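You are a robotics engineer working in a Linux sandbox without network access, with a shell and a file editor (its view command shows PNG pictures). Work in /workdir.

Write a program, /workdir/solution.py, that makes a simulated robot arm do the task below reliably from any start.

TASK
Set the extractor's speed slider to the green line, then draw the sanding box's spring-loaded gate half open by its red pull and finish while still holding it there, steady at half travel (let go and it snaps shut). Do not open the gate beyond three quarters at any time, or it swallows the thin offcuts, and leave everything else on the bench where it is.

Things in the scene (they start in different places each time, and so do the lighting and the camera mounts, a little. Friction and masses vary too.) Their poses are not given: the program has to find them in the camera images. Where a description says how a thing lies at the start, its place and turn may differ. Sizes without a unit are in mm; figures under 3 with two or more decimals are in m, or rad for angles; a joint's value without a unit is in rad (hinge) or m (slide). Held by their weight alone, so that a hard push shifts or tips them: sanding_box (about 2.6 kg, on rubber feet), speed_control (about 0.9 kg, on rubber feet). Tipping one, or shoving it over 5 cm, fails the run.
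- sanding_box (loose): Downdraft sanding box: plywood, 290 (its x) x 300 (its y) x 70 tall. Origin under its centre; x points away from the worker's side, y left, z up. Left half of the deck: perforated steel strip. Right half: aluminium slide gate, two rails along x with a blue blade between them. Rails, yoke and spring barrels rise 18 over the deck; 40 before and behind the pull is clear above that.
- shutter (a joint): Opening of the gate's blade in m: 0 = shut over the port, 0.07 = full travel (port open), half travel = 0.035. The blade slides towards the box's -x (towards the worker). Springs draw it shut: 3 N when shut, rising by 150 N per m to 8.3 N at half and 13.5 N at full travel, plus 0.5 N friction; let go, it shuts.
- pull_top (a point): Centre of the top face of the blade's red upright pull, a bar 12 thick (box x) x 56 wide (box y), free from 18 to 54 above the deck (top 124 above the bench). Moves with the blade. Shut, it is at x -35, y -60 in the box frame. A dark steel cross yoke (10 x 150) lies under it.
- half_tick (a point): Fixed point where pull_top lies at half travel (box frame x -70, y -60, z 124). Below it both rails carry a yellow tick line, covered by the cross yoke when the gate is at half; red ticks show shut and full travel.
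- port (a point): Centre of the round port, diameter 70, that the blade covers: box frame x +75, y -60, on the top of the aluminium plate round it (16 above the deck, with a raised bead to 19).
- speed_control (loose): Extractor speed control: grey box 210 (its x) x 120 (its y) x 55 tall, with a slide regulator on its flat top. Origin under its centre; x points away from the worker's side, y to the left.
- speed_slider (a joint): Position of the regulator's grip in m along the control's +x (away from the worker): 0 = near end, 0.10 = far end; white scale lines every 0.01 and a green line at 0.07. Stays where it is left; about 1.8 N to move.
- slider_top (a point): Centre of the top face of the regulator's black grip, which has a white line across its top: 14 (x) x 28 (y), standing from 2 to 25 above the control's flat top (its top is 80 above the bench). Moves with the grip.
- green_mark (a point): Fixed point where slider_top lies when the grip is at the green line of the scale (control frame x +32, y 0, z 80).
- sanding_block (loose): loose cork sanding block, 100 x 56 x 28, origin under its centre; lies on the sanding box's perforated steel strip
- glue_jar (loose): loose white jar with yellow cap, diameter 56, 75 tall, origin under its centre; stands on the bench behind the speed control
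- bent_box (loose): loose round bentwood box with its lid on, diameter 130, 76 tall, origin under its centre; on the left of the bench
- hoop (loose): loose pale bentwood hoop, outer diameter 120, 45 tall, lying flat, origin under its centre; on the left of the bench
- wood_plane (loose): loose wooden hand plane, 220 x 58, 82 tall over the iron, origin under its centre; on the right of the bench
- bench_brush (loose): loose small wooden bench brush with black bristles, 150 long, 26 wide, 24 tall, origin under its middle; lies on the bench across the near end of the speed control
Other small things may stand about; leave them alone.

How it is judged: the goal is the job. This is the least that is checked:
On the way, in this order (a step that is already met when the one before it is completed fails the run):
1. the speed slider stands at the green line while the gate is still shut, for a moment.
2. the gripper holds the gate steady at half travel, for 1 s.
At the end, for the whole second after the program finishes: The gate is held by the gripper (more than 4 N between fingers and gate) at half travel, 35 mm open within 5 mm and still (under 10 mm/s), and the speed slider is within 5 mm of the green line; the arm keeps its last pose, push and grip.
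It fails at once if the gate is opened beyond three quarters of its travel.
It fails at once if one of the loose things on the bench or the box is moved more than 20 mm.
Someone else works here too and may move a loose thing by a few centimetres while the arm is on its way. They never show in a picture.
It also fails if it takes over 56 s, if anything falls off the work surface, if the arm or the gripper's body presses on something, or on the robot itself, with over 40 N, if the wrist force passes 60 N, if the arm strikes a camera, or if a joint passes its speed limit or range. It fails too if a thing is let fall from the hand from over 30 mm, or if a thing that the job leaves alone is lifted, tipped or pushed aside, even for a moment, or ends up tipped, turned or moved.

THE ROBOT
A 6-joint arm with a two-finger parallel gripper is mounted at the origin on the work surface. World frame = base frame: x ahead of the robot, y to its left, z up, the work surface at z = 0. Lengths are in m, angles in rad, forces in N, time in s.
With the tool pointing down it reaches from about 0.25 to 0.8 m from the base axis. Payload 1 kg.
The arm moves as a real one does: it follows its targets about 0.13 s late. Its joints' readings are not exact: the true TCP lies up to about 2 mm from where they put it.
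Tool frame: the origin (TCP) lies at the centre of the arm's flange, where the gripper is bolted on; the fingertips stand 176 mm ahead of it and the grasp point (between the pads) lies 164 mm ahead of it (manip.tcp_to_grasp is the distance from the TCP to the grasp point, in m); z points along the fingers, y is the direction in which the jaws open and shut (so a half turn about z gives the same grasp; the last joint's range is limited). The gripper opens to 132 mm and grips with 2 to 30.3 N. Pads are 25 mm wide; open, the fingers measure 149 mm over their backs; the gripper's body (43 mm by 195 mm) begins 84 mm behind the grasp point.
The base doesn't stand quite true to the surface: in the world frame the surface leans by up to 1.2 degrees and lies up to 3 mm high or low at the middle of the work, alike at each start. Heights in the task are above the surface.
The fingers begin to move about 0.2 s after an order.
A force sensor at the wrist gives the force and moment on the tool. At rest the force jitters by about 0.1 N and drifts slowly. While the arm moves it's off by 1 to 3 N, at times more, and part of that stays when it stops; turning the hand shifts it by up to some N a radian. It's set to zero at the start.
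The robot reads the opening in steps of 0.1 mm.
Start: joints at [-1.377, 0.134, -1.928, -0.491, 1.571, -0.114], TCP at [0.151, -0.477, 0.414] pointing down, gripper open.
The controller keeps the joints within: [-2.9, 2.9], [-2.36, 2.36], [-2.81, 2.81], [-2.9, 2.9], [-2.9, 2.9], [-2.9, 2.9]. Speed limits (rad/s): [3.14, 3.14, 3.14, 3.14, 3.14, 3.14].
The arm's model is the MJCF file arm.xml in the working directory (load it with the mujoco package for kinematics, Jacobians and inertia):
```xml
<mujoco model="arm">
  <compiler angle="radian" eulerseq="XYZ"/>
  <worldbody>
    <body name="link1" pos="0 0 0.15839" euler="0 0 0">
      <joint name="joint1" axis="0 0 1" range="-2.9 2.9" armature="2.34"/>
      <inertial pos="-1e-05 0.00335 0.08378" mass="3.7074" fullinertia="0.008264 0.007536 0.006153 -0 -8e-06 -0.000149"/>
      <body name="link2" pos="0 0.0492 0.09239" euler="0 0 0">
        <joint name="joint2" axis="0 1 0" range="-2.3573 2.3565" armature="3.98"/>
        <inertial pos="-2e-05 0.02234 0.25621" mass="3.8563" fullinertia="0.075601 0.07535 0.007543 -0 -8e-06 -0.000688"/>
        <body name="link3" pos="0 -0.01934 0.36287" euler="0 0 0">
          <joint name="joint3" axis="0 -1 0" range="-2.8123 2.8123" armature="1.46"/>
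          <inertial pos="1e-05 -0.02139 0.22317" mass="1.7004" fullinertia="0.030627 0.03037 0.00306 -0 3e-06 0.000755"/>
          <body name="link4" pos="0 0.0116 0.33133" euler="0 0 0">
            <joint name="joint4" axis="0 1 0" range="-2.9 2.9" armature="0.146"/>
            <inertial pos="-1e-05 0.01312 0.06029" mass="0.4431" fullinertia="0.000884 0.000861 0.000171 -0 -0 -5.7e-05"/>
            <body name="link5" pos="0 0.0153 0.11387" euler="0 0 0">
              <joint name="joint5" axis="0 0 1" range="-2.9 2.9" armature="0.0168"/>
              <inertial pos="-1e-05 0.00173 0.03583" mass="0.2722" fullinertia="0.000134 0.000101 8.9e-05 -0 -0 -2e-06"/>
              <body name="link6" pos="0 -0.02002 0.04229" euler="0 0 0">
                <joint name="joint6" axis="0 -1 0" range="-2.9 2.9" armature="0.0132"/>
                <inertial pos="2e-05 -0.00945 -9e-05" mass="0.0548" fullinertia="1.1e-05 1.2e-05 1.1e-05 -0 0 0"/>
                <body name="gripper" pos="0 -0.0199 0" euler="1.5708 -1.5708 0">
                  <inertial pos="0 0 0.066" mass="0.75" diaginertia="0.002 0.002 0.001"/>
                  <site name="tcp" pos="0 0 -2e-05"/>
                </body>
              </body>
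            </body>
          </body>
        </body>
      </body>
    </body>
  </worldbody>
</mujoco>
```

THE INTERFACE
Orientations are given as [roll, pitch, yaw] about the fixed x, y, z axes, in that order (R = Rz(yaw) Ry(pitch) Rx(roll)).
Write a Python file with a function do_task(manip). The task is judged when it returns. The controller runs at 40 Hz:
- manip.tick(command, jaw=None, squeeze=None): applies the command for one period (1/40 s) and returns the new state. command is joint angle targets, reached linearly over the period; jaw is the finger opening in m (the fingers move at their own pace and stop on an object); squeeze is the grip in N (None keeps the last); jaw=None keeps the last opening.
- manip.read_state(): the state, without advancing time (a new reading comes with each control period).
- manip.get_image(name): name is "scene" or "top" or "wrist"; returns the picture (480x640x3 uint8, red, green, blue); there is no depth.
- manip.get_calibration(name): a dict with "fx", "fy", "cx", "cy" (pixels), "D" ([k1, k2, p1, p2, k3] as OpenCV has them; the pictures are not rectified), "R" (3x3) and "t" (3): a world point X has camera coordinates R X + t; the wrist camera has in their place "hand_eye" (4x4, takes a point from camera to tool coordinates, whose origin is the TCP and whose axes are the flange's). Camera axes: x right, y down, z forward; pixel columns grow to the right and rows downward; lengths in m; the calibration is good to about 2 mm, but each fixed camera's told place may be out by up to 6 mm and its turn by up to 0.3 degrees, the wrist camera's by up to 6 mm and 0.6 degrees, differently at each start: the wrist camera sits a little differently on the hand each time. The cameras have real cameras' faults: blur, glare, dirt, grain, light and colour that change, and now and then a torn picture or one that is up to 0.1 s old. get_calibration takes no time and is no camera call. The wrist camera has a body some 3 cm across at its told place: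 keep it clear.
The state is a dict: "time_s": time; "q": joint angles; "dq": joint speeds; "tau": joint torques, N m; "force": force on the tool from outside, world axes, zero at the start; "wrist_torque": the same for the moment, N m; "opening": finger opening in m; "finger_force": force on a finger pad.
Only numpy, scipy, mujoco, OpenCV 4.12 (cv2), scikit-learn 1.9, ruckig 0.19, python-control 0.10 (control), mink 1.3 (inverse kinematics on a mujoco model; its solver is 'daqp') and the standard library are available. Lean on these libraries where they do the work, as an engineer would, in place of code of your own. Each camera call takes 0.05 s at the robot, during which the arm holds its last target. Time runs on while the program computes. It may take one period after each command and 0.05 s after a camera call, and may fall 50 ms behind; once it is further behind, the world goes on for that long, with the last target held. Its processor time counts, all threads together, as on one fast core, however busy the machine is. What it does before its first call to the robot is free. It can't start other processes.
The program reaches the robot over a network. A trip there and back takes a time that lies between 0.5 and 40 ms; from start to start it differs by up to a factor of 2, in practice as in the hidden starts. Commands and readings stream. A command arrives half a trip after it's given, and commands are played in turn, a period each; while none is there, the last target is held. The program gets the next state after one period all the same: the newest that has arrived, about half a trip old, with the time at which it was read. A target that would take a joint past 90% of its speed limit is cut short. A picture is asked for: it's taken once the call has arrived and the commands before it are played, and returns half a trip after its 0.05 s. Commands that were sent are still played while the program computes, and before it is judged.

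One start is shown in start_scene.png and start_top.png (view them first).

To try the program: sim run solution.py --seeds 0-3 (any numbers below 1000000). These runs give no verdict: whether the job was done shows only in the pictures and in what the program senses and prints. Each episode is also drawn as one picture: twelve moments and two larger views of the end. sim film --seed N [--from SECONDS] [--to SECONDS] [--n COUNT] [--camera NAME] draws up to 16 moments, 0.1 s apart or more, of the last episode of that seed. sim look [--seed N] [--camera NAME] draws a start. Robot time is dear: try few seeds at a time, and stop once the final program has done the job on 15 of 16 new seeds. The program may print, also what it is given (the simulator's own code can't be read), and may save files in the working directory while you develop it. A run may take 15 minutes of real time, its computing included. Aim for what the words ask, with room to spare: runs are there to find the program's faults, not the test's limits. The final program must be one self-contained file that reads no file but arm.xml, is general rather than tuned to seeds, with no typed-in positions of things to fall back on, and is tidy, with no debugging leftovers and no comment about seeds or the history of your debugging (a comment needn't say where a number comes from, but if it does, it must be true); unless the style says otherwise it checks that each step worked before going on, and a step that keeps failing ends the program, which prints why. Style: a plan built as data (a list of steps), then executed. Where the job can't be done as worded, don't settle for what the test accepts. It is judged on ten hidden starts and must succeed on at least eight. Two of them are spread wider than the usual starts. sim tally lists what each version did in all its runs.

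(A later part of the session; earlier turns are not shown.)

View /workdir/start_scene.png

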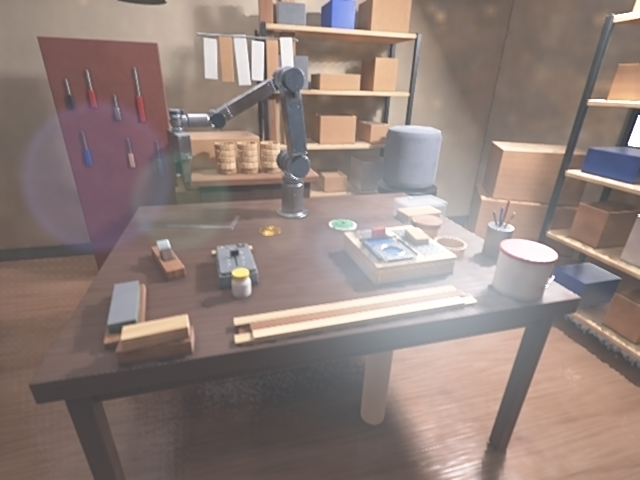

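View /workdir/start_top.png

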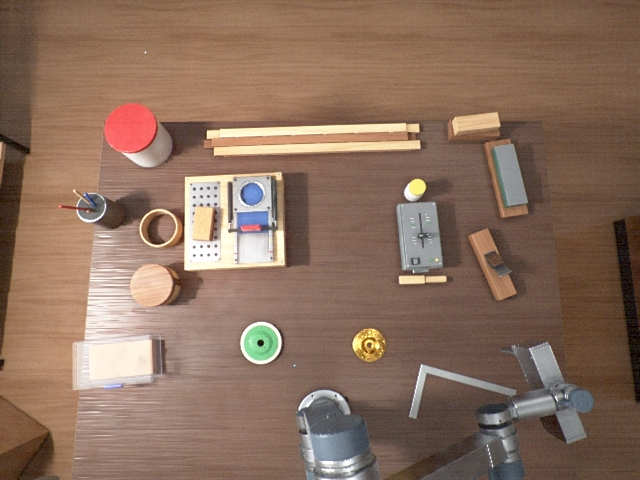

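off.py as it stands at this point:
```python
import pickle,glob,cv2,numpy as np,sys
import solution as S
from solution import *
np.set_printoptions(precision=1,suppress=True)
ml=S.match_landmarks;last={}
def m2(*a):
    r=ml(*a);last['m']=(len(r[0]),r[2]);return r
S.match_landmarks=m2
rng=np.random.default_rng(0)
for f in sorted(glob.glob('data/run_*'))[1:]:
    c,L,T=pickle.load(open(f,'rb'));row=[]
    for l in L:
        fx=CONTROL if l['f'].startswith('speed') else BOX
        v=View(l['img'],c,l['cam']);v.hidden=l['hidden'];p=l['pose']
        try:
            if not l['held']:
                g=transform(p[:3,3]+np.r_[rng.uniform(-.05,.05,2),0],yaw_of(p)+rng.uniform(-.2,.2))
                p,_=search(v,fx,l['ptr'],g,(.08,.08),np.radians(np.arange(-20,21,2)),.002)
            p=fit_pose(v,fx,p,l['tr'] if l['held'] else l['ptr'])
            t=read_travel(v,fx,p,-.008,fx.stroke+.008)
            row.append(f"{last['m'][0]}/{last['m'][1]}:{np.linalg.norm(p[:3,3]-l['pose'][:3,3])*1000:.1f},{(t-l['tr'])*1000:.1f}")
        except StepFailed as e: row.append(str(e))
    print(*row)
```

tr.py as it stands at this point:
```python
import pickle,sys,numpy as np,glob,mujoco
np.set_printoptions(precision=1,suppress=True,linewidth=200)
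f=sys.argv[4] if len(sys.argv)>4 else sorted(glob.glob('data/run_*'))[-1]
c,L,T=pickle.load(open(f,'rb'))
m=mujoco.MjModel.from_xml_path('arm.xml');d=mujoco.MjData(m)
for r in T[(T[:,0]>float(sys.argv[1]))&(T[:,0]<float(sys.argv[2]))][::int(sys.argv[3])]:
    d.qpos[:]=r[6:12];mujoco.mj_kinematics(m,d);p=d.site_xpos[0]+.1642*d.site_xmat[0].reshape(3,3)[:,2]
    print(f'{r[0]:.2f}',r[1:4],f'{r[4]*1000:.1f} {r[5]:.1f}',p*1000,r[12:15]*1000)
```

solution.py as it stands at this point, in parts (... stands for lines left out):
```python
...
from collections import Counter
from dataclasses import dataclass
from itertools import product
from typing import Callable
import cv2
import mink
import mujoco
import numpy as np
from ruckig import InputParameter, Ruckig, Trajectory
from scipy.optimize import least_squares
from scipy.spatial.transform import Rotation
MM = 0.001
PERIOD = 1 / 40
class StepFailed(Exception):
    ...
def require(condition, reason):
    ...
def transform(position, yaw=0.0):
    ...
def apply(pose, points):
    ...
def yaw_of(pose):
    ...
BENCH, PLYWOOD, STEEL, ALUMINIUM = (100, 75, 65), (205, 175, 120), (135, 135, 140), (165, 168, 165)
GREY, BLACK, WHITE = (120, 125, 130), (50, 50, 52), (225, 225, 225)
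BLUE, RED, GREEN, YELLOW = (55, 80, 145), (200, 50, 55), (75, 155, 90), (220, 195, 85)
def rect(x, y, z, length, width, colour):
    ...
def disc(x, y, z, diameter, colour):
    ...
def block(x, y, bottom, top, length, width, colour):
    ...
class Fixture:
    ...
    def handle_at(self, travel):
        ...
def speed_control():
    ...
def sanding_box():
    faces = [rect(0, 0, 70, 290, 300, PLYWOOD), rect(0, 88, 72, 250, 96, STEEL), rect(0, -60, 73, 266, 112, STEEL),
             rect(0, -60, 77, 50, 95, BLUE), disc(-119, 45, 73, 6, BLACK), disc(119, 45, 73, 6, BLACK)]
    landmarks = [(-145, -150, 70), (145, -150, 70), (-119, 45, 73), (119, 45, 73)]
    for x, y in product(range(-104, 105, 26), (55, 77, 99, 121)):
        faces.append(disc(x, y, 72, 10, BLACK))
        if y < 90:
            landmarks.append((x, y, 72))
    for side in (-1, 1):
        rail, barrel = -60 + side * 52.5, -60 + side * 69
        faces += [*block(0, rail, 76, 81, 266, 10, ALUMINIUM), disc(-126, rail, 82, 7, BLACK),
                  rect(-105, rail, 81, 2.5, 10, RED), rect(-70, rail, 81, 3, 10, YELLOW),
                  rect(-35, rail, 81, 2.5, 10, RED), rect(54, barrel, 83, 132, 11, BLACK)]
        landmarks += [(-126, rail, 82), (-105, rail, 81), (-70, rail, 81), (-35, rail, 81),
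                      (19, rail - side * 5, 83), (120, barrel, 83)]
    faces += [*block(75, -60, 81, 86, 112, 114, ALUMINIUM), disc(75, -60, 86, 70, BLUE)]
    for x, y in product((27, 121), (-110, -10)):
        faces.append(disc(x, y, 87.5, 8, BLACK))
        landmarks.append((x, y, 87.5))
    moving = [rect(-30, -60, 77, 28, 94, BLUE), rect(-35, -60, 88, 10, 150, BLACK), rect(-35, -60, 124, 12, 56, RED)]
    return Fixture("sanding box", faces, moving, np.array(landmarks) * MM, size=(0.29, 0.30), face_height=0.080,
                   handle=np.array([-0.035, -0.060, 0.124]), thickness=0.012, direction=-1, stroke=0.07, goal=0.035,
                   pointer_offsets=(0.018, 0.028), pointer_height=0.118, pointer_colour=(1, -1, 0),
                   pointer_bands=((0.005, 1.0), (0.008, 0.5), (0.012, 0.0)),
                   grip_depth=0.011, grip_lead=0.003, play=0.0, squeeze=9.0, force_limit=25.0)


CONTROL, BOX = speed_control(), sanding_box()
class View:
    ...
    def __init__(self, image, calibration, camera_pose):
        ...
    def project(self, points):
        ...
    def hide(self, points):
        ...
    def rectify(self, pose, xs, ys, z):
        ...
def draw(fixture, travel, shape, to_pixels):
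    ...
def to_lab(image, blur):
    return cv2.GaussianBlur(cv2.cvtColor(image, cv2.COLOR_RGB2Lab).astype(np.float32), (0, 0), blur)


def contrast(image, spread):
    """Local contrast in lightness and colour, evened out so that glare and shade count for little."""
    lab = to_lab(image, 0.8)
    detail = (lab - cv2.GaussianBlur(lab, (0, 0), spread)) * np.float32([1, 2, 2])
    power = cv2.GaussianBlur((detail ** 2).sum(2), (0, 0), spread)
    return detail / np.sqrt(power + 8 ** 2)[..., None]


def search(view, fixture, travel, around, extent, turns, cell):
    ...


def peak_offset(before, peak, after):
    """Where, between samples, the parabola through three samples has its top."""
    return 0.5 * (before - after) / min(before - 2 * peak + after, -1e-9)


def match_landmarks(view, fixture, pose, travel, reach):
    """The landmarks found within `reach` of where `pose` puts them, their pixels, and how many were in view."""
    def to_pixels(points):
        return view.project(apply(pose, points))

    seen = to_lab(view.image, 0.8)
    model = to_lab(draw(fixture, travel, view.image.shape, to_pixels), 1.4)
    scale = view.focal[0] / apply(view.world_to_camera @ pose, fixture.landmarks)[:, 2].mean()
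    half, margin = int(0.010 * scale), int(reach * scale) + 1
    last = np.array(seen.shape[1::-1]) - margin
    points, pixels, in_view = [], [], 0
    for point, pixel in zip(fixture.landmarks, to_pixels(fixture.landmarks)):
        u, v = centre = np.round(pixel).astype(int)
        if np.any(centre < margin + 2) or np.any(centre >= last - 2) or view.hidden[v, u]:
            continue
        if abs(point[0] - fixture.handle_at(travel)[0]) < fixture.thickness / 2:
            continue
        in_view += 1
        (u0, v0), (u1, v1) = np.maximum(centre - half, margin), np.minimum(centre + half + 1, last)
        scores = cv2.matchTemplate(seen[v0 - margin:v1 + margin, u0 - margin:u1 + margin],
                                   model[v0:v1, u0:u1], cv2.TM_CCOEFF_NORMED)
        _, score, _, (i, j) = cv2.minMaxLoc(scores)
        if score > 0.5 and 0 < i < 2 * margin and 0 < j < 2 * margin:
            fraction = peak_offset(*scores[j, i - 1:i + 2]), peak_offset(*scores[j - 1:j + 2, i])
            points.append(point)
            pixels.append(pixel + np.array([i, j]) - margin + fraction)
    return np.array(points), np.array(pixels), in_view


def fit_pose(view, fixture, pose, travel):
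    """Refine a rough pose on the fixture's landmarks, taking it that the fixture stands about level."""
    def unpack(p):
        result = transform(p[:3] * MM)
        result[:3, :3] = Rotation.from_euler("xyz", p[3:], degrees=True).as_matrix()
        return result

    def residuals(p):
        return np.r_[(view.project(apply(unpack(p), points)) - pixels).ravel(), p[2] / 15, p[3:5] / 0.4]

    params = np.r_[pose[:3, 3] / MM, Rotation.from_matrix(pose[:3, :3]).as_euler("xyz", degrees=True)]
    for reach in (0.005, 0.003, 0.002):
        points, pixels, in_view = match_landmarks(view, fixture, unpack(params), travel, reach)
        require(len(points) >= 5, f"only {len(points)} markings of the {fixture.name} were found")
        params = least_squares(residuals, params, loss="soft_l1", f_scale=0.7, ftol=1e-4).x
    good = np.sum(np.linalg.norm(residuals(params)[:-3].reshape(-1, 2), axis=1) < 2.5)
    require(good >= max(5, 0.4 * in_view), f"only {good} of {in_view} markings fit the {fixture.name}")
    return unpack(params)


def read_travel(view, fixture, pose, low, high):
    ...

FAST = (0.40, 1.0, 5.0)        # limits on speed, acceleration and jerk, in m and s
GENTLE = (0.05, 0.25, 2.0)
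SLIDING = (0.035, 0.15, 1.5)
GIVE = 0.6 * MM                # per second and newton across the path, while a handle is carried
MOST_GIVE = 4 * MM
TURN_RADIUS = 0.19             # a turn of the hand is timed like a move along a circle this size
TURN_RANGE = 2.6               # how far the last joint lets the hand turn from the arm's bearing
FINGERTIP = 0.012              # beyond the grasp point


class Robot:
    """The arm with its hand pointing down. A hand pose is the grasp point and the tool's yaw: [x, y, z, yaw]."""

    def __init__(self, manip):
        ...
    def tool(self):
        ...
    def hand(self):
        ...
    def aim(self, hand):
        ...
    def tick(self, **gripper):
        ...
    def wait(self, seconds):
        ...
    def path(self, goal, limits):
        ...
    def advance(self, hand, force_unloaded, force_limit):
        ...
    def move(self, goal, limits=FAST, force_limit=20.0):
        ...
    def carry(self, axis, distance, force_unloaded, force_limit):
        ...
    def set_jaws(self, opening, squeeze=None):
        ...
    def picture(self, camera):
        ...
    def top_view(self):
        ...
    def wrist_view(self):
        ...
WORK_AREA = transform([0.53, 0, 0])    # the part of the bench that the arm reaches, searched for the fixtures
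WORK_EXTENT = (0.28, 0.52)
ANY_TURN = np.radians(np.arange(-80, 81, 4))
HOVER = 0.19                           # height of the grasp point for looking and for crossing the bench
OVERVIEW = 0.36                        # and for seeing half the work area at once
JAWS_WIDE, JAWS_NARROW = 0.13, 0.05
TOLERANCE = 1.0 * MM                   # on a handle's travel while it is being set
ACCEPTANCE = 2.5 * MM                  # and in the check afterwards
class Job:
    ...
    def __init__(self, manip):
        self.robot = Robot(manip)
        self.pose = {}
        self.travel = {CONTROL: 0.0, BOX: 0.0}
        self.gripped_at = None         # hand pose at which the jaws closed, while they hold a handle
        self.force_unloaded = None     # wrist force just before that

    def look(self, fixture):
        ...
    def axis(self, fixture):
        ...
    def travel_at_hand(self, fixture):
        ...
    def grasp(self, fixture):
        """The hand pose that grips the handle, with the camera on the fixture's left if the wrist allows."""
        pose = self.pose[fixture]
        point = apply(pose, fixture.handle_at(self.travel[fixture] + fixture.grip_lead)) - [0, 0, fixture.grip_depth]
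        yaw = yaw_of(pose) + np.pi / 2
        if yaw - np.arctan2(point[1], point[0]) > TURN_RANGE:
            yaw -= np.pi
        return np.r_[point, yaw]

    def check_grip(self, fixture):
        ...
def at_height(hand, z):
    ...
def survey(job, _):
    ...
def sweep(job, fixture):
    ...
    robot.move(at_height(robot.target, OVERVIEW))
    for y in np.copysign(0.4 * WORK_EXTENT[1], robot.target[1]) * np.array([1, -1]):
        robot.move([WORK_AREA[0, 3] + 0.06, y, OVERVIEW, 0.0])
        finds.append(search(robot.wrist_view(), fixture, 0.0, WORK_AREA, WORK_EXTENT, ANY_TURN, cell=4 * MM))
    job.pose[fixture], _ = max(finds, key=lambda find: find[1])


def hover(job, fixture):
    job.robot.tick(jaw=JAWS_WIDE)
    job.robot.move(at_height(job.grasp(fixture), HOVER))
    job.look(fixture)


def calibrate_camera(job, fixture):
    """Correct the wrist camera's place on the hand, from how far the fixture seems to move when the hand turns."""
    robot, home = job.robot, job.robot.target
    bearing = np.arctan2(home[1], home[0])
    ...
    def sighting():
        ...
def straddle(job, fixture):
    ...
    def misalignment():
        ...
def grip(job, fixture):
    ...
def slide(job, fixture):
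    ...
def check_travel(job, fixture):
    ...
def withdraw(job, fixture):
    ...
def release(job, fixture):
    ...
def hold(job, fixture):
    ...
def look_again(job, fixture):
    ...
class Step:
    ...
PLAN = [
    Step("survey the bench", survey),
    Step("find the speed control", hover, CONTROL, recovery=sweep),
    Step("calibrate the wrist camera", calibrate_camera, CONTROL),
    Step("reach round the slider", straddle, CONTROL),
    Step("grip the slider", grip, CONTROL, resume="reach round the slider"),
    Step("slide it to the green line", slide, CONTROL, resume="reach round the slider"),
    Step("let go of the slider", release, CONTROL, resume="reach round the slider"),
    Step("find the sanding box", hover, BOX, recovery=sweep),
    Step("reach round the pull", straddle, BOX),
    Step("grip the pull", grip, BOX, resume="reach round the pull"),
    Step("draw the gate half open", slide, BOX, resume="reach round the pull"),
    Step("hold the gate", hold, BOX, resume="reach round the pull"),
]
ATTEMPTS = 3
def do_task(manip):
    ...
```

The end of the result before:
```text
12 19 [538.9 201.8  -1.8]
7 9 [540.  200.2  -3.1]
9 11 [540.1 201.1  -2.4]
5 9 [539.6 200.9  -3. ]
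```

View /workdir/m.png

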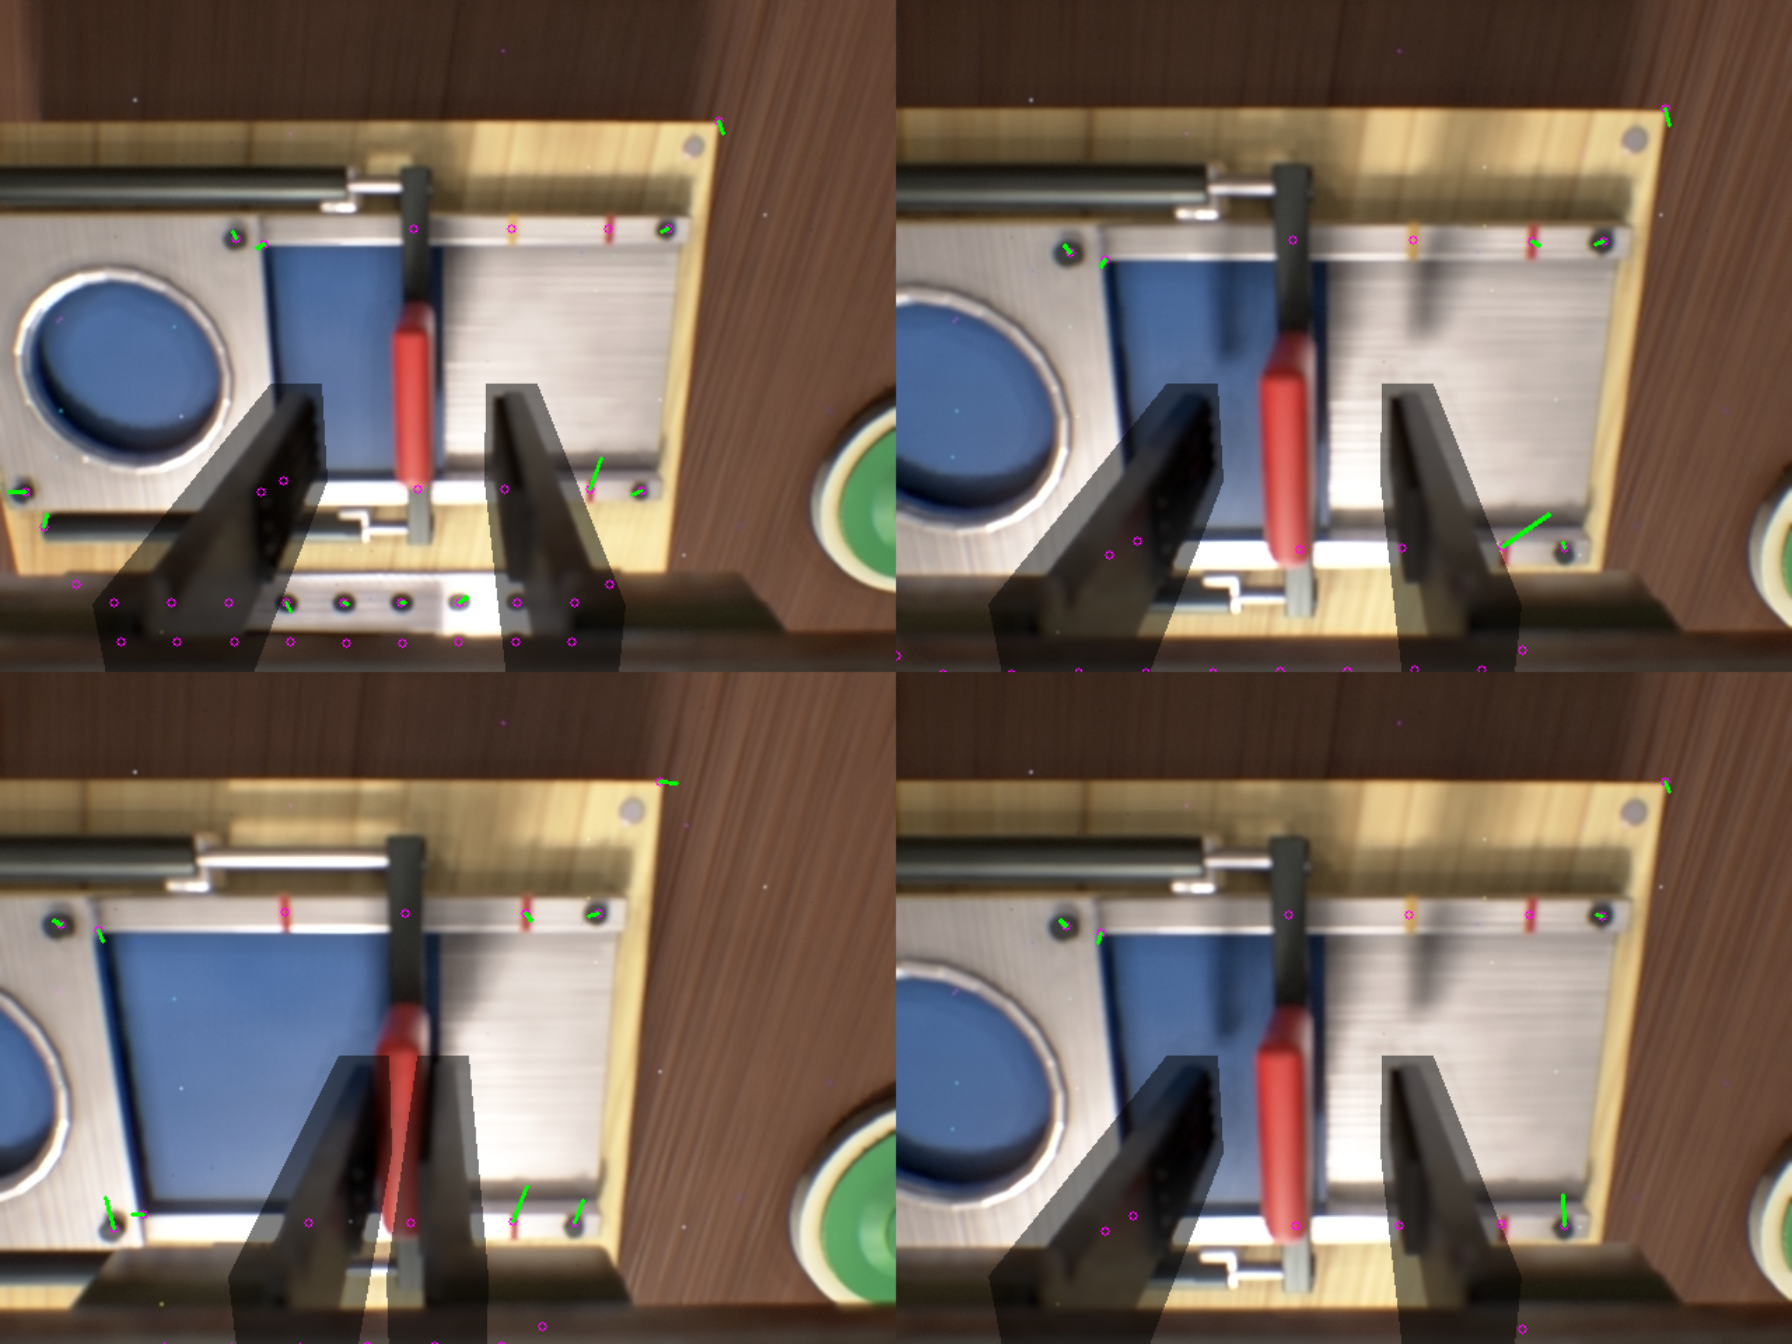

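```bash
cd /workdir; python3 - <<'E'
s=open('solution.py').read()
def rep(a,b):
    global s
    assert s.count(a)==1,a
    s=s.replace(a,b)
rep('''    return cv2.GaussianBlur(cv2.cvtColor(image, cv2.COLOR_RGB2Lab).astype(np.float32), (0, 0), blur)''','''    """Lightness and colour, the colour counting double because shadows leave it alone."""
    lab = cv2.cvtColor(image, cv2.COLOR_RGB2Lab) * np.float32([1, 2, 2])
    return cv2.GaussianBlur(lab, (0, 0), blur)''')
rep("(lab - cv2.GaussianBlur(lab, (0, 0), spread)) * np.float32([1, 2, 2])","lab - cv2.GaussianBlur(lab, (0, 0), spread)")
rep(''', disc(-119, 45, 73, 6, BLACK), disc(119, 45, 73, 6, BLACK)]
    landmarks = [(-145, -150, 70), (145, -150, 70), (-119, 45, 73), (119, 45, 73)]
''',''']
    landmarks = []
    for end in (-1, 1):
        faces += [disc(end * 119, 45, 73, 6, BLACK), disc(end * 136, -141, 71, 7, STEEL)]
        landmarks += [(end * 119, 45, 73), (end * 136, -141, 71), (end * 145, -150, 70)]
''')
rep("(120, barrel, 83)]","(-12, barrel, 83), (120, barrel, 83)]")
open('solution.py','w').write(s)
E
cat > off2.py <<'E'
import pickle,glob,numpy as np,types,sys
src=open('solution.py').read()
D=[pickle.load(open(f,'rb')) for f in sorted(glob.glob('data/run_*'))[1:]]
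for h in ('0.010','0.008','0.007','0.006'):
    S=types.ModuleType('S');sys.modules['S']=S;exec(src.replace('int(0.010 * scale)',f'int({h} * scale)'),S.__dict__)
    R={'speed':[],'sandi':[]};rng=np.random.default_rng(0)
    for c,L,T in D:
        for l in L:
            if not l['ok']: continue
            fx=S.CONTROL if l['f'].startswith('speed') else S.BOX
            v=S.View(l['img'],c,l['cam']);v.hidden=l['hidden']
            g=S.transform(l['pose'][:3,3]+rng.uniform(-.002,.002,3),S.yaw_of(l['pose'])+rng.uniform(-.017,.017))
            try: p=S.fit_pose(v,fx,g,l['tr'])
            except S.StepFailed as e: print(e); continue
            P,px,n=S.match_landmarks(v,fx,p,l['tr'],.002);e=np.linalg.norm(v.project(S.apply(p,P))-px,axis=1)
            R[l['f'][:5]].append(((e<2.5).sum(),(e<2.5).sum()/n,np.median(e),np.linalg.norm(p[:3,3]-l['pose'][:3,3])*1000))
    for k,r in R.items():
        r=np.array(r);print(h,k,'lowest',np.sort(r[:,0])[:8],'frac',r[:,1].min().round(2),r[:,1].mean().round(2),'res',r[:,2].mean().round(2),'dev',r[:,3].max().round(1))
E
python3 off2.py
```

```text
0.010 speed lowest [12. 13. 13. 13. 14. 15. 15. 15.] frac 0.63 0.9 res 0.56 dev 0.5
0.010 sandi lowest [7. 8. 8. 8. 9. 9. 9. 9.] frac 0.52 0.71 res 1.09 dev 2.0
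0.008 speed lowest [14. 14. 15. 15. 15. 15. 15. 16.] frac 0.74 0.91 res 0.39 dev 1.0
0.008 sandi lowest [ 8.  9. 11. 11. 11. 11. 11. 11.] frac 0.57 0.75 res 1.1 dev 2.9
only 3 markings of the sanding box were found
0.007 speed lowest [15. 15. 16. 16. 16. 16. 16. 16.] frac 0.8 0.92 res 0.36 dev 0.9
0.007 sandi lowest [ 9. 11. 11. 11. 11. 11. 11. 12.] frac 0.57 0.76 res 1.14 dev 2.1
only 3 markings of the sanding box were found
0.006 speed lowest [16. 16. 16. 16. 16. 16. 16. 16.] frac 0.8 0.93 res 0.43 dev 0.9
0.006 sandi lowest [ 9. 10. 10. 10. 10. 11. 11. 13.] frac 0.58 0.79 res 1.09 dev 2.3
```

```bash
cd /workdir; python3 - <<'E'
s=open('solution.py').read()
def rep(a,b):
    global s
    assert s.count(a)==1,a
    s=s.replace(a,b)
rep("def match_landmarks(view, fixture, pose, travel, reach):","def match_landmarks(view, fixture, pose, travel, reach, patch):")
rep("int(0.010 * scale)","int(patch / 2 * scale)")
rep("for reach in (0.005, 0.003, 0.002):","for reach, patch in ((0.005, 0.020), (0.003, 0.016), (0.002, 0.015)):")
rep("unpack(params), travel, reach)","unpack(params), travel, reach, patch)")
rep('''        yaw = yaw_of(pose) + np.pi / 2
        if yaw - np.arctan2(point[1], point[0]) > TURN_RANGE:
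            yaw -= np.pi
        return np.r_[point, yaw]
''','''        return np.r_[point, yaw_of(pose) + self.side[fixture] * np.pi / 2]
''')
rep('"""The hand pose that grips the handle, with the camera on the fixture\'s left if the wrist allows."""','"""The hand pose that grips the handle."""')
rep("        self.gripped_at = None         #","        self.side = {}                 # of the fixture on which the wrist camera is kept: 1 left, -1 right\n        self.gripped_at = None         #")
rep('''def hover(job, fixture):
''','''def hover(job, fixture):
    """Go over the handle and look, with the camera on the fixture's left if the last joint allows."""
    x, y, _ = apply(job.pose[fixture], fixture.handle)
    job.side[fixture] = 1 if yaw_of(job.pose[fixture]) + np.pi / 2 - np.arctan2(y, x) < TURN_RANGE else -1
''')
rep("TURN_RANGE = 2.6  ","TURN_RANGE = 2.55 ")
open('solution.py','w').write(s)
E
sed -i "s/for h in (.*/for h in ('x',):/; s/l\['tr'\],.002)/l['tr'],.002,.015)/" off2.py; python3 off2.py; python3 off.py | grep -c only; awk 'length>120' solution.py; python3 -m pyflakes solution.py; cat solution.py
```

```text
x speed lowest [15. 15. 16. 16. 16. 16. 16. 16.] frac 0.8 0.92 res 0.36 dev 0.8
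x sandi lowest [ 8.  9. 11. 11. 11. 11. 11. 11.] frac 0.52 0.75 res 1.11 dev 3.0
1
                            fixture.handle[1] + side * np.linspace(*fixture.pointer_offsets, 20), fixture.pointer_height)
"""Set the extractor's speed slider to the green line, then hold the sanding box's gate half open.

The top camera finds both fixtures roughly. The wrist camera then fits a drawn model of each one
and reads the slider's and the gate's travel against the fixture's own markings.
The job is the list of steps in PLAN, which do_task executes.
"""
from collections import Counter
from dataclasses import dataclass
from itertools import product
from typing import Callable

import cv2
import mink
import mujoco
import numpy as np
from ruckig import InputParameter, Ruckig, Trajectory
from scipy.optimize import least_squares
from scipy.spatial.transform import Rotation

MM = 0.001
PERIOD = 1 / 40


class StepFailed(Exception):
    """A step's check did not pass."""


def require(condition, reason):
    if not condition:
        raise StepFailed(reason)


# ---------------------------------------------------------------- geometry

def transform(position, yaw=0.0):
    pose = np.eye(4)
    pose[:3, :3] = Rotation.from_euler("z", yaw).as_matrix()
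    pose[:3, 3] = position
    return pose


def apply(pose, points):
    return np.asarray(points) @ pose[:3, :3].T + pose[:3, 3]


def yaw_of(pose):
    return np.arctan2(pose[1, 0], pose[0, 0])


# ---------------------------------------------------------------- fixture models
# Drawn in mm in each fixture's own frame, as flat coloured faces from the lowest to the highest.

BENCH, PLYWOOD, STEEL, ALUMINIUM = (100, 75, 65), (205, 175, 120), (135, 135, 140), (165, 168, 165)
GREY, BLACK, WHITE = (120, 125, 130), (50, 50, 52), (225, 225, 225)
BLUE, RED, GREEN, YELLOW = (55, 80, 145), (200, 50, 55), (75, 155, 90), (220, 195, 85)


def rect(x, y, z, length, width, colour):
    corners = [(x + i * length / 2, y + j * width / 2, z) for i, j in ((-1, -1), (1, -1), (1, 1), (-1, 1))]
    return np.array(corners) * MM, colour


def disc(x, y, z, diameter, colour):
    angles = np.linspace(0, 2 * np.pi, 20, endpoint=False)
    return np.array([(x + np.cos(a) * diameter / 2, y + np.sin(a) * diameter / 2, z) for a in angles]) * MM, colour


def block(x, y, bottom, top, length, width, colour):
    """A raised bar: its shaded sides, then its top."""
    lid = rect(x, y, top, length, width, colour)
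    foot, _ = rect(x, y, bottom, length + 2, width + 2, colour)
    return [(np.vstack([foot, lid[0]]), tuple(c // 2 for c in colour)), lid]


@dataclass(eq=False)
class Fixture:
    """A loose thing with a handle that slides along its x axis."""
    name: str
    faces: list                # fixed faces
    moving_faces: list         # faces that move with the handle, drawn at zero travel
    landmarks: np.ndarray      # fixed points that stand out in a picture
    size: tuple                # footprint
    face_height: float         # height at which most markings lie
    handle: np.ndarray         # centre of the handle's top at zero travel
    thickness: float           # of the handle, between the pads
    direction: int             # travel runs along +x (1) or -x (-1)
    stroke: float
    goal: float
    pointer_offsets: tuple     # the strip in which the pointer is read: range to the camera's side of the handle
    pointer_height: float
    pointer_colour: tuple      # weights on log red, green and blue that bring the pointer out
    pointer_bands: tuple       # brightness across the pointer: (out to this distance from its centre, value)
    grip_depth: float          # of the grasp point under the handle's top
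    grip_lead: float           # the jaws close this far along the travel, so as never to press on the end stop
    play: float                # left between the pads and the handle; with none, the handle is clamped
    squeeze: float
    force_limit: float         # on the wrist while the handle is moved

    def handle_at(self, travel):
        return self.handle + [self.direction * travel, 0, 0]


def speed_control():
    faces = [rect(0, 0, 45, 210, 120, (95, 98, 104)), rect(0, 0, 55, 200, 110, GREY), rect(12, 0, 55, 110, 5, BLACK),
             rect(-82, 28, 58, 20, 27, BLACK), rect(-82, 28, 61, 16, 12, GREY),
             disc(-82, -20, 57, 9, GREEN), disc(-82, -38, 57, 9, YELLOW)]
    landmarks = [(-43, 0, 55), (67, 0, 55), (-82, 28, 59), (-82, -20, 57), (-82, -38, 57)]
    for line, y in product(range(11), (-24, 24)):
        x = -38 + 10 * line
        faces.append(rect(x, y, 55, 4, 16, GREEN) if line == 7 else
                     rect(x, y, 55, 2, 10 if line % 5 else 14, WHITE))
        landmarks.append((x, y, 55))
    return Fixture("speed control", faces, [], np.array(landmarks) * MM, size=(0.21, 0.12), face_height=0.055,
                   handle=np.array([-0.038, 0, 0.080]), thickness=0.014, direction=1, stroke=0.10, goal=0.07,
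                   pointer_offsets=(0.0, 0.011), pointer_height=0.080, pointer_colour=(1 / 3, 1 / 3, 1 / 3),
                   pointer_bands=((0.001, 1.0), (0.006, 0.0), (0.012, 0.25)),
                   grip_depth=0.002, grip_lead=0.0, play=0.0015, squeeze=5.0, force_limit=9.0)


def sanding_box():
    faces = [rect(0, 0, 70, 290, 300, PLYWOOD), rect(0, 88, 72, 250, 96, STEEL), rect(0, -60, 73, 266, 112, STEEL),
             rect(0, -60, 77, 50, 95, BLUE)]
    landmarks = []
    for end in (-1, 1):
        faces += [disc(end * 119, 45, 73, 6, BLACK), disc(end * 136, -141, 71, 7, STEEL)]
        landmarks += [(end * 119, 45, 73), (end * 136, -141, 71), (end * 145, -150, 70)]
    for x, y in product(range(-104, 105, 26), (55, 77, 99, 121)):
        faces.append(disc(x, y, 72, 10, BLACK))
        if y < 90:
            landmarks.append((x, y, 72))
    for side in (-1, 1):
        rail, barrel = -60 + side * 52.5, -60 + side * 69
        faces += [*block(0, rail, 76, 81, 266, 10, ALUMINIUM), disc(-126, rail, 82, 7, BLACK),
                  rect(-105, rail, 81, 2.5, 10, RED), rect(-70, rail, 81, 3, 10, YELLOW),
                  rect(-35, rail, 81, 2.5, 10, RED), rect(54, barrel, 83, 132, 11, BLACK)]
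        landmarks += [(-126, rail, 82), (-105, rail, 81), (-70, rail, 81), (-35, rail, 81),
                      (19, rail - side * 5, 83), (-12, barrel, 83), (120, barrel, 83)]
    faces += [*block(75, -60, 81, 86, 112, 114, ALUMINIUM), disc(75, -60, 86, 70, BLUE)]
    for x, y in product((27, 121), (-110, -10)):
        faces.append(disc(x, y, 87.5, 8, BLACK))
        landmarks.append((x, y, 87.5))
    moving = [rect(-30, -60, 77, 28, 94, BLUE), rect(-35, -60, 88, 10, 150, BLACK), rect(-35, -60, 124, 12, 56, RED)]
    return Fixture("sanding box", faces, moving, np.array(landmarks) * MM, size=(0.29, 0.30), face_height=0.080,
                   handle=np.array([-0.035, -0.060, 0.124]), thickness=0.012, direction=-1, stroke=0.07, goal=0.035,
                   pointer_offsets=(0.018, 0.028), pointer_height=0.118, pointer_colour=(1, -1, 0),
                   pointer_bands=((0.005, 1.0), (0.008, 0.5), (0.012, 0.0)),
                   grip_depth=0.011, grip_lead=0.003, play=0.0, squeeze=9.0, force_limit=25.0)


CONTROL, BOX = speed_control(), sanding_box()


# ---------------------------------------------------------------- vision

class View:
    """A picture with its camera's place in the world; `hidden` marks the pixels behind the fingers."""

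    def __init__(self, image, calibration, camera_pose):
        self.image = image
        self.pose = camera_pose
        self.world_to_camera = np.linalg.inv(camera_pose)
        self.focal = np.array([calibration["fx"], calibration["fy"]])
        self.centre = np.array([calibration["cx"], calibration["cy"]])
        self.distortion = np.asarray(calibration["D"], float)
        self.hidden = np.zeros(image.shape[:2], np.uint8)

    def project(self, points):
        local = apply(self.world_to_camera, points)
        x, y = local[..., 0] / local[..., 2], local[..., 1] / local[..., 2]
        k1, k2, p1, p2, k3 = self.distortion
        r2 = np.minimum(x * x + y * y, 1.2)
        radial = 1 + r2 * (k1 + r2 * (k2 + r2 * k3))
        bent = np.stack([x * radial + 2 * p1 * x * y + p2 * (r2 + 2 * x * x),
                         y * radial + 2 * p2 * x * y + p1 * (r2 + 2 * y * y)], -1)
        return bent * self.focal + self.centre

    def hide(self, points):
        cv2.fillConvexPoly(self.hidden, cv2.convexHull(self.project(points).astype(np.int32)), 1)

    def rectify(self, pose, xs, ys, z):
        """The picture laid on a level grid of the given frame (columns xs, rows ys), and where it is valid."""
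        grid = np.stack(np.broadcast_arrays(xs[None, :], ys[:, None], z), -1)
        pixels = self.project(apply(pose, grid)).astype(np.float32)
        image = cv2.remap(self.image, pixels, None, cv2.INTER_LINEAR, borderMode=cv2.BORDER_REPLICATE)
        return image, cv2.remap(self.hidden, pixels, None, cv2.INTER_NEAREST, borderValue=1) == 0


def draw(fixture, travel, shape, to_pixels):
    """The fixture's model as a picture, drawn at double size so that edges fall between pixels."""
    canvas = np.full((2 * shape[0], 2 * shape[1], 3), BENCH, np.uint8)
    shift = fixture.handle_at(travel) - fixture.handle
    for points, colour in fixture.faces + [(p + shift, c) for p, c in fixture.moving_faces]:
        outline = cv2.convexHull(np.round((2 * to_pixels(points) + 0.5) * 16).astype(np.int32))
        cv2.fillConvexPoly(canvas, outline, colour, shift=4)
    return cv2.resize(canvas, shape[1::-1], interpolation=cv2.INTER_AREA)


def to_lab(image, blur):
    """Lightness and colour, the colour counting double because shadows leave it alone."""
    lab = cv2.cvtColor(image, cv2.COLOR_RGB2Lab) * np.float32([1, 2, 2])
    return cv2.GaussianBlur(lab, (0, 0), blur)


def contrast(image, spread):
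    """Local contrast in lightness and colour, evened out so that glare and shade count for little."""
    lab = to_lab(image, 0.8)
    detail = lab - cv2.GaussianBlur(lab, (0, 0), spread)
    power = cv2.GaussianBlur((detail ** 2).sum(2), (0, 0), spread)
    return detail / np.sqrt(power + 8 ** 2)[..., None]


def search(view, fixture, travel, around, extent, turns, cell):
    """The pose within `extent` of `around`, turned by one of `turns`, that matches best, and its score."""
    half = int((np.hypot(*fixture.size) / 2 + 0.005) / cell)
    xs, ys = (np.arange(-n, n + 1) * cell for n in (half + int(e / cell) for e in extent))
    image, valid = view.rectify(around, xs, ys, fixture.face_height)
    spread = 0.012 / cell
    seen = contrast(image, spread) * valid[..., None]
    side = 2 * half + 1
    model = contrast(draw(fixture, travel, (side, side), lambda p: p[:, :2] / cell + half), spread)
    offsets = np.abs(np.arange(side) - half) * cell
    model *= np.outer(offsets < fixture.size[1] / 2 + 0.008, offsets < fixture.size[0] / 2 + 0.008)[..., None]
    best_score, best_pose = -np.inf, None
    for turn in turns:
        turned = cv2.warpAffine(model, cv2.getRotationMatrix2D((half, half), -np.degrees(turn), 1), (side, side))
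        _, score, _, (column, row) = cv2.minMaxLoc(cv2.matchTemplate(seen, turned, cv2.TM_CCORR))
        if score > best_score:
            best_score, best_pose = score, around @ transform([xs[column + half], ys[row + half], 0], turn)
    return best_pose, best_score / (model ** 2).sum()


def peak_offset(before, peak, after):
    """Where, between samples, the parabola through three samples has its top."""
    return 0.5 * (before - after) / min(before - 2 * peak + after, -1e-9)


def match_landmarks(view, fixture, pose, travel, reach, patch):
    """The landmarks found within `reach` of where `pose` puts them, their pixels, and how many were in view."""
    def to_pixels(points):
        return view.project(apply(pose, points))

    seen = to_lab(view.image, 0.8)
    model = to_lab(draw(fixture, travel, view.image.shape, to_pixels), 1.4)
    scale = view.focal[0] / apply(view.world_to_camera @ pose, fixture.landmarks)[:, 2].mean()
    half, margin = int(patch / 2 * scale), int(reach * scale) + 1
    last = np.array(seen.shape[1::-1]) - margin
    points, pixels, in_view = [], [], 0
    for point, pixel in zip(fixture.landmarks, to_pixels(fixture.landmarks)):
        u, v = centre = np.round(pixel).astype(int)
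        if np.any(centre < margin + 2) or np.any(centre >= last - 2) or view.hidden[v, u]:
            continue
        if abs(point[0] - fixture.handle_at(travel)[0]) < fixture.thickness / 2:
            continue
        in_view += 1
        (u0, v0), (u1, v1) = np.maximum(centre - half, margin), np.minimum(centre + half + 1, last)
        scores = cv2.matchTemplate(seen[v0 - margin:v1 + margin, u0 - margin:u1 + margin],
                                   model[v0:v1, u0:u1], cv2.TM_CCOEFF_NORMED)
        _, score, _, (i, j) = cv2.minMaxLoc(scores)
        if score > 0.5 and 0 < i < 2 * margin and 0 < j < 2 * margin:
            fraction = peak_offset(*scores[j, i - 1:i + 2]), peak_offset(*scores[j - 1:j + 2, i])
            points.append(point)
            pixels.append(pixel + np.array([i, j]) - margin + fraction)
    return np.array(points), np.array(pixels), in_view


def fit_pose(view, fixture, pose, travel):
    """Refine a rough pose on the fixture's landmarks, taking it that the fixture stands about level."""
    def unpack(p):
        result = transform(p[:3] * MM)
        result[:3, :3] = Rotation.from_euler("xyz", p[3:], degrees=True).as_matrix()
        return result

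    def residuals(p):
        return np.r_[(view.project(apply(unpack(p), points)) - pixels).ravel(), p[2] / 15, p[3:5] / 0.4]

    params = np.r_[pose[:3, 3] / MM, Rotation.from_matrix(pose[:3, :3]).as_euler("xyz", degrees=True)]
    for reach, patch in ((0.005, 0.020), (0.003, 0.016), (0.002, 0.015)):
        points, pixels, in_view = match_landmarks(view, fixture, unpack(params), travel, reach, patch)
        require(len(points) >= 5, f"only {len(points)} markings of the {fixture.name} were found")
        params = least_squares(residuals, params, loss="soft_l1", f_scale=0.7, ftol=1e-4).x
    good = np.sum(np.linalg.norm(residuals(params)[:-3].reshape(-1, 2), axis=1) < 2.5)
    require(good >= max(5, 0.4 * in_view), f"only {good} of {in_view} markings fit the {fixture.name}")
    return unpack(params)


def read_travel(view, fixture, pose, low, high):
    """The handle's travel, between `low` and `high`, read from its pointer (the white line, or the red pull)."""
    cell = 0.25 * MM
    limits, values = np.array(fixture.pointer_bands).T
    half = round(limits[-1] / cell)
    pattern = values[np.searchsorted(limits, np.abs(np.arange(-half, half + 1)) * cell - 1e-9)]
    travels = low + np.arange(-half, round((high - low) / cell) + half + 1) * cell
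    side = np.sign(apply(np.linalg.inv(pose), view.pose[:3, 3])[1] - fixture.handle[1])
< truncated lines 298-335 >
...self.kinematics.update(np.array(self.state["q"]))
        return self.kinematics.get_transform_frame_to_world("tcp", "site").as_matrix()

    def hand(self):
        tool = self.tool()
        return np.r_[apply(tool, [0, 0, self.manip.tcp_to_grasp]), yaw_of(tool)]

    def aim(self, hand):
        tool = transform(hand[:3] + [0, 0, self.manip.tcp_to_grasp], hand[3]) @ np.diag([1, -1, -1, 1])
        self.task.set_target(mink.SE3.from_matrix(tool))
        self.kinematics.update(self.joints)
        for _ in range(2):
            change = mink.solve_ik(self.kinematics, [self.task], 1.0, "daqp", damping=1e-6, limits=self.limits)
            self.kinematics.integrate_inplace(change, 1.0)
        self.joints, self.target = self.kinematics.q.copy(), hand

    def tick(self, **gripper):
        self.state = self.manip.tick(self.joints, **gripper)

    def wait(self, seconds):
        """Hold still, and return the mean wrist force meanwhile."""
        forces = []
        for _ in range(round(seconds / PERIOD)):
            self.tick()
            forces.append(self.state["force"])
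        return np.mean(forces, axis=0)

    def path(self, goal, limits):
        """Hand poses, one per period, along the straight line to the goal."""
        start, way = self.target, np.asarray(goal) - self.target
        length = max(np.linalg.norm(way[:3]), abs(way[3]) * TURN_RADIUS, 1e-6)
        request, trajectory = InputParameter(1), Trajectory(1)
        request.current_position, request.target_position = [0.0], [length]
        request.max_velocity, request.max_acceleration, request.max_jerk = ([limit] for limit in limits)
        Ruckig(1).calculate(request, trajectory)
        times = np.minimum(np.arange(PERIOD, trajectory.duration + 2 * PERIOD, PERIOD), trajectory.duration)
        return [start + way * trajectory.at_time(time)[0][0] / length for time in times]

    def advance(self, hand, force_unloaded, force_limit):
        """Go one period towards a hand pose and return the load on the wrist; stop and fail if it is too high."""
        self.aim(hand)
        self.tick()
        load = self.state["force"] - force_unloaded
        if np.linalg.norm(load) > force_limit:
            self.aim(np.r_[self.hand()[:3], self.target[3]])
            self.wait(0.2)
            raise StepFailed(f"the hand met {np.linalg.norm(load):.0f} N of resistance")
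        return load

    def move(self, goal, limits=FAST, force_limit=20.0):
        force_before = np.array(self.state["force"])
        for hand in self.path(goal, limits):
            self.advance(hand, force_before, force_limit)

    def carry(self, axis, distance, force_unloaded, force_limit):
        """Move along a guide's axis, giving way to loads across it so as not to drag the whole fixture."""
        path, given = self.path(self.target + np.r_[distance * axis, 0], SLIDING), np.zeros(3)
        for hand in path + path[-1:] * round(0.2 / PERIOD):
            load = self.advance(hand + np.r_[given, 0], force_unloaded, force_limit)
            given = np.clip(given + GIVE * PERIOD * (load - (load @ axis) * axis), -MOST_GIVE, MOST_GIVE)

    def set_jaws(self, opening, squeeze=None):
        """Order the fingers to an opening and wait until they have stopped."""
        self.tick(jaw=opening, squeeze=squeeze)
        self.wait(0.35)
        for _ in range(25):
            before = self.state["opening"]
            self.wait(0.1)
            if abs(self.state["opening"] - before) < 0.25 * MM:
                break

    def picture(self, camera):
        """The median of three frames, which takes out a torn or stale one."""
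        a, b, c = (self.manip.get_image(camera) for _ in range(3))
        return np.maximum(np.minimum(a, b), np.minimum(np.maximum(a, b), c))

    def top_view(self):
        calibration = self.manip.get_calibration("top")
        world_to_camera = transform(calibration["t"])
        world_to_camera[:3, :3] = calibration["R"]
        return View(self.picture("top"), calibration, np.linalg.inv(world_to_camera))

    def wrist_view(self):
        self.wait(0.35)
        image = self.picture("wrist")
        self.tick()
        tool, gap = self.tool(), self.state["opening"] / 2
        view = View(image, self.manip.get_calibration("wrist"), tool @ self.hand_eye)
        for side in (-1, 1):
            finger = product((-0.015, 0.015), (side * (gap - 0.002), side * (gap + 0.012)), (0.09, 0.178))
            view.hide(apply(tool, list(finger)))
        return view


# ---------------------------------------------------------------- the steps

WORK_AREA = transform([0.53, 0, 0])    # the part of the bench that the arm reaches, searched for the fixtures
WORK_EXTENT = (0.28, 0.52)
ANY_TURN = np.radians(np.arange(-80, 81, 4))
HOVER = 0.19                           # height of the grasp point for looking and for crossing the bench
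OVERVIEW = 0.36                        # and for seeing half the work area at once
JAWS_WIDE, JAWS_NARROW = 0.13, 0.05
TOLERANCE = 1.0 * MM                   # on a handle's travel while it is being set
ACCEPTANCE = 2.5 * MM                  # and in the check afterwards


class Job:
    """The robot, and what is known so far about each fixture."""

    def __init__(self, manip):
        self.robot = Robot(manip)
        self.pose = {}
        self.travel = {CONTROL: 0.0, BOX: 0.0}
        self.side = {}                 # of the fixture on which the wrist camera is kept: 1 left, -1 right
        self.gripped_at = None         # hand pose at which the jaws closed, while they hold a handle
        self.force_unloaded = None     # wrist force just before that

    def look(self, fixture):
        """Update the fixture's pose and travel from the wrist camera, allowing for its having been moved."""
        for tries_left in (2, 1, 0):
            view, pose = self.robot.wrist_view(), self.pose[fixture]
            try:
                if self.gripped_at is None:
                    travel, window = self.travel[fixture], (-0.008, fixture.stroke + 0.008)
                    pose, _ = search(view, fixture, travel, transform(pose[:3, 3], yaw_of(pose)),
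                                     (0.08, 0.08), np.radians(np.arange(-20, 21, 2)), cell=2 * MM)
                else:
                    travel = self.travel_at_hand(fixture)
                    window = travel - 0.008, travel + 0.008
                pose = fit_pose(view, fixture, pose, travel)
                self.travel[fixture] = read_travel(view, fixture, pose, *window)
                self.pose[fixture] = pose
                return
            except StepFailed:
                if not tries_left:
                    raise

    def axis(self, fixture):
        """The direction of the handle's travel in the world."""
        yaw = yaw_of(self.pose[fixture])
        return fixture.direction * np.array([np.cos(yaw), np.sin(yaw), 0])

    def travel_at_hand(self, fixture):
        """The travel that the handle has if it is between the jaws."""
        return (self.robot.hand()[:3] - apply(self.pose[fixture], fixture.handle)) @ self.axis(fixture)

    def grasp(self, fixture):
        """The hand pose that grips the handle."""
        pose = self.pose[fixture]
        point = apply(pose, fixture.handle_at(self.travel[fixture] + fixture.grip_lead)) - [0, 0, fixture.grip_depth]
        return np.r_[point, yaw_of(pose) + self.side[fixture] * np.pi / 2]

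    def check_grip(self, fixture):
        opening, force = self.robot.state["opening"], self.robot.state["finger_force"]
        require(abs(opening - fixture.thickness) < 3 * MM and (fixture.play or force > fixture.squeeze / 2),
                f"the handle is not in the jaws (opening {opening / MM:.1f} mm, force {force:.1f} N)")


def at_height(hand, z):
    return np.r_[hand[:2], z, hand[3]]


def survey(job, _):
    """Find both fixtures roughly. The wrist camera confirms each before anything is touched."""
    view = job.robot.top_view()
    for fixture in (CONTROL, BOX):
        job.pose[fixture], _ = search(view, fixture, 0.0, WORK_AREA, WORK_EXTENT, ANY_TURN, cell=4 * MM)


def sweep(job, fixture):
    """Search the work area for a fixture with the wrist camera, when it is not where the top camera saw it."""
    robot, finds = job.robot, []
    robot.move(at_height(robot.target, OVERVIEW))
    for y in np.copysign(0.4 * WORK_EXTENT[1], robot.target[1]) * np.array([1, -1]):
        robot.move([WORK_AREA[0, 3] + 0.06, y, OVERVIEW, 0.0])
        finds.append(search(robot.wrist_view(), fixture, 0.0, WORK_AREA, WORK_EXTENT, ANY_TURN, cell=4 * MM))
    job.pose[fixture], _ = max(finds, key=lambda find: find[1])


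def hover(job, fixture):
    """Go over the handle and look, with the camera on the fixture's left if the last joint allows."""
    x, y, _ = apply(job.pose[fixture], fixture.handle)
    job.side[fixture] = 1 if yaw_of(job.pose[fixture]) + np.pi / 2 - np.arctan2(y, x) < TURN_RANGE else -1
    job.robot.tick(jaw=JAWS_WIDE)
    job.robot.move(at_height(job.grasp(fixture), HOVER))
    job.look(fixture)


def calibrate_camera(job, fixture):
    """Correct the wrist camera's place on the hand, from how far the fixture seems to move when the hand turns."""
    robot, home = job.robot, job.robot.target
    bearing = np.arctan2(home[1], home[0])
    turned = np.r_[home[:3], np.clip(home[3] - np.copysign(np.pi, home[3] - bearing),
                                     bearing - TURN_RANGE, bearing + TURN_RANGE)]

    def sighting():
        return apply(job.pose[fixture], fixture.handle_at(fixture.goal))[:2], robot.tool()[:2, :2]

    first, _ = sighting()
    robot.move(turned)
    job.look(fixture)
    opposite, opposite_axes = sighting()
    robot.move(home)
    job.look(fixture)
    last, axes = sighting()
    require(np.linalg.norm(last - first) < 2 * MM, f"the {fixture.name} was moved meanwhile")
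    offset = np.linalg.solve(axes - opposite_axes, opposite - (first + last) / 2)
    require(np.linalg.norm(offset) < 15 * MM, f"the camera seems {np.linalg.norm(offset) / MM:.0f} mm out of place")
    robot.hand_eye[:2, 3] += offset
    job.pose[fixture][:2, 3] += axes @ offset


def straddle(job, fixture):
    """Line up just over the handle, then lower the open fingers on both sides of it."""
    robot = job.robot

    def misalignment():
        job.look(fixture)
        error = job.grasp(fixture) - robot.target
        return np.linalg.norm(error[:2]) + 0.05 * abs(error[3])

    robot.tick(jaw=JAWS_NARROW)
    for tries_left in (2, 1, 0):
        robot.move(job.grasp(fixture) + [0, 0, fixture.grip_depth + FINGERTIP + 0.02, 0])
        if misalignment() < 4 * MM:
            break
        require(tries_left, f"the {fixture.name} does not stay put")
    robot.move(job.grasp(fixture), GENTLE, force_limit=6.0)
    require(misalignment() < 3 * MM, f"the {fixture.name} was moved meanwhile")


def grip(job, fixture):
    job.force_unloaded = job.robot.wait(0.15)
    job.gripped_at = job.robot.target
    job.robot.set_jaws(fixture.thickness + fixture.play if fixture.play else 0.0, fixture.squeeze)
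    job.check_grip(fixture)


def slide(job, fixture):
    """Carry the handle to its goal, and trim its travel by what the camera reads."""
    robot, travel = job.robot, job.travel_at_hand(fixture)
    for _ in range(4):
        distance = fixture.goal - travel
        require(abs(job.travel_at_hand(fixture) + distance - fixture.goal) < 7 * MM,
                "the camera and the arm disagree about the handle's travel")
        robot.carry(job.axis(fixture), distance, job.force_unloaded, fixture.force_limit)
        job.look(fixture)
        job.check_grip(fixture)
        travel = job.travel[fixture]
        if abs(travel - fixture.goal) < TOLERANCE:
            return
    check_travel(job, fixture)


def check_travel(job, fixture):
    travel = job.travel[fixture]
    require(abs(travel - fixture.goal) < ACCEPTANCE,
            f"the {fixture.name}'s handle stands at {travel / MM:.1f} mm, not {fixture.goal / MM:.0f} mm")


def withdraw(job, fixture):
    """Let go and rise. The gate is first eased back, so that it does not snap shut."""
    robot = job.robot
    if job.gripped_at is not None:
        if fixture is BOX:
            robot.move(job.gripped_at, GENTLE)
            robot.wait(0.2)
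            job.travel[BOX] = 0.0
        job.gripped_at = None
        robot.set_jaws(JAWS_NARROW)
    robot.move(at_height(robot.target, HOVER))


def release(job, fixture):
    withdraw(job, fixture)
    job.look(fixture)
    check_travel(job, fixture)


def hold(job, fixture):
    """Keep still, then check that the handle is in the jaws, at its goal and pulling against the hand."""
    pull = (job.force_unloaded - job.robot.wait(1.2)) @ job.axis(fixture)
    job.look(fixture)
    job.check_grip(fixture)
    check_travel(job, fixture)
    require(pull > 4.0, f"the springs pull with only {pull:.1f} N")


def look_again(job, fixture):
    withdraw(job, fixture)
    hover(job, fixture)


# ---------------------------------------------------------------- the plan

@dataclass(frozen=True)
class Step:
    name: str
    action: Callable
    fixture: Fixture = None
    recovery: Callable = look_again    # done after a failure,
    resume: str = None                 # before going on from this step (by default the same one)


PLAN = [
    Step("survey the bench", survey),
    Step("find the speed control", hover, CONTROL, recovery=sweep),
    Step("calibrate the wrist camera", calibrate_camera, CONTROL),
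    Step("reach round the slider", straddle, CONTROL),
    Step("grip the slider", grip, CONTROL, resume="reach round the slider"),
    Step("slide it to the green line", slide, CONTROL, resume="reach round the slider"),
    Step("let go of the slider", release, CONTROL, resume="reach round the slider"),
    Step("find the sanding box", hover, BOX, recovery=sweep),
    Step("reach round the pull", straddle, BOX),
    Step("grip the pull", grip, BOX, resume="reach round the pull"),
    Step("draw the gate half open", slide, BOX, resume="reach round the pull"),
    Step("hold the gate", hold, BOX, resume="reach round the pull"),
]
ATTEMPTS = 3


def do_task(manip):
    job, failures, index = Job(manip), Counter(), 0
    names = [step.name for step in PLAN]
    while index < len(PLAN):
        step = PLAN[index]
        try:
            step.action(job, step.fixture)
            index += 1
        except StepFailed as reason:
            failures[step.name] += 1
            print(f"Could not {step.name}: {reason}.")
            try:
                require(failures[step.name] < ATTEMPTS, f"it failed {ATTEMPTS} times")
                step.recovery(job, step.fixture)
            except StepFailed as last_reason:
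                print(f"Giving up on '{step.name}': {last_reason}.")
                return
            index = names.index(step.resume or step.name)
    print(f"Done: slider at {job.travel[CONTROL] / MM:.1f} mm, gate held {job.travel[BOX] / MM:.1f} mm open.")
```

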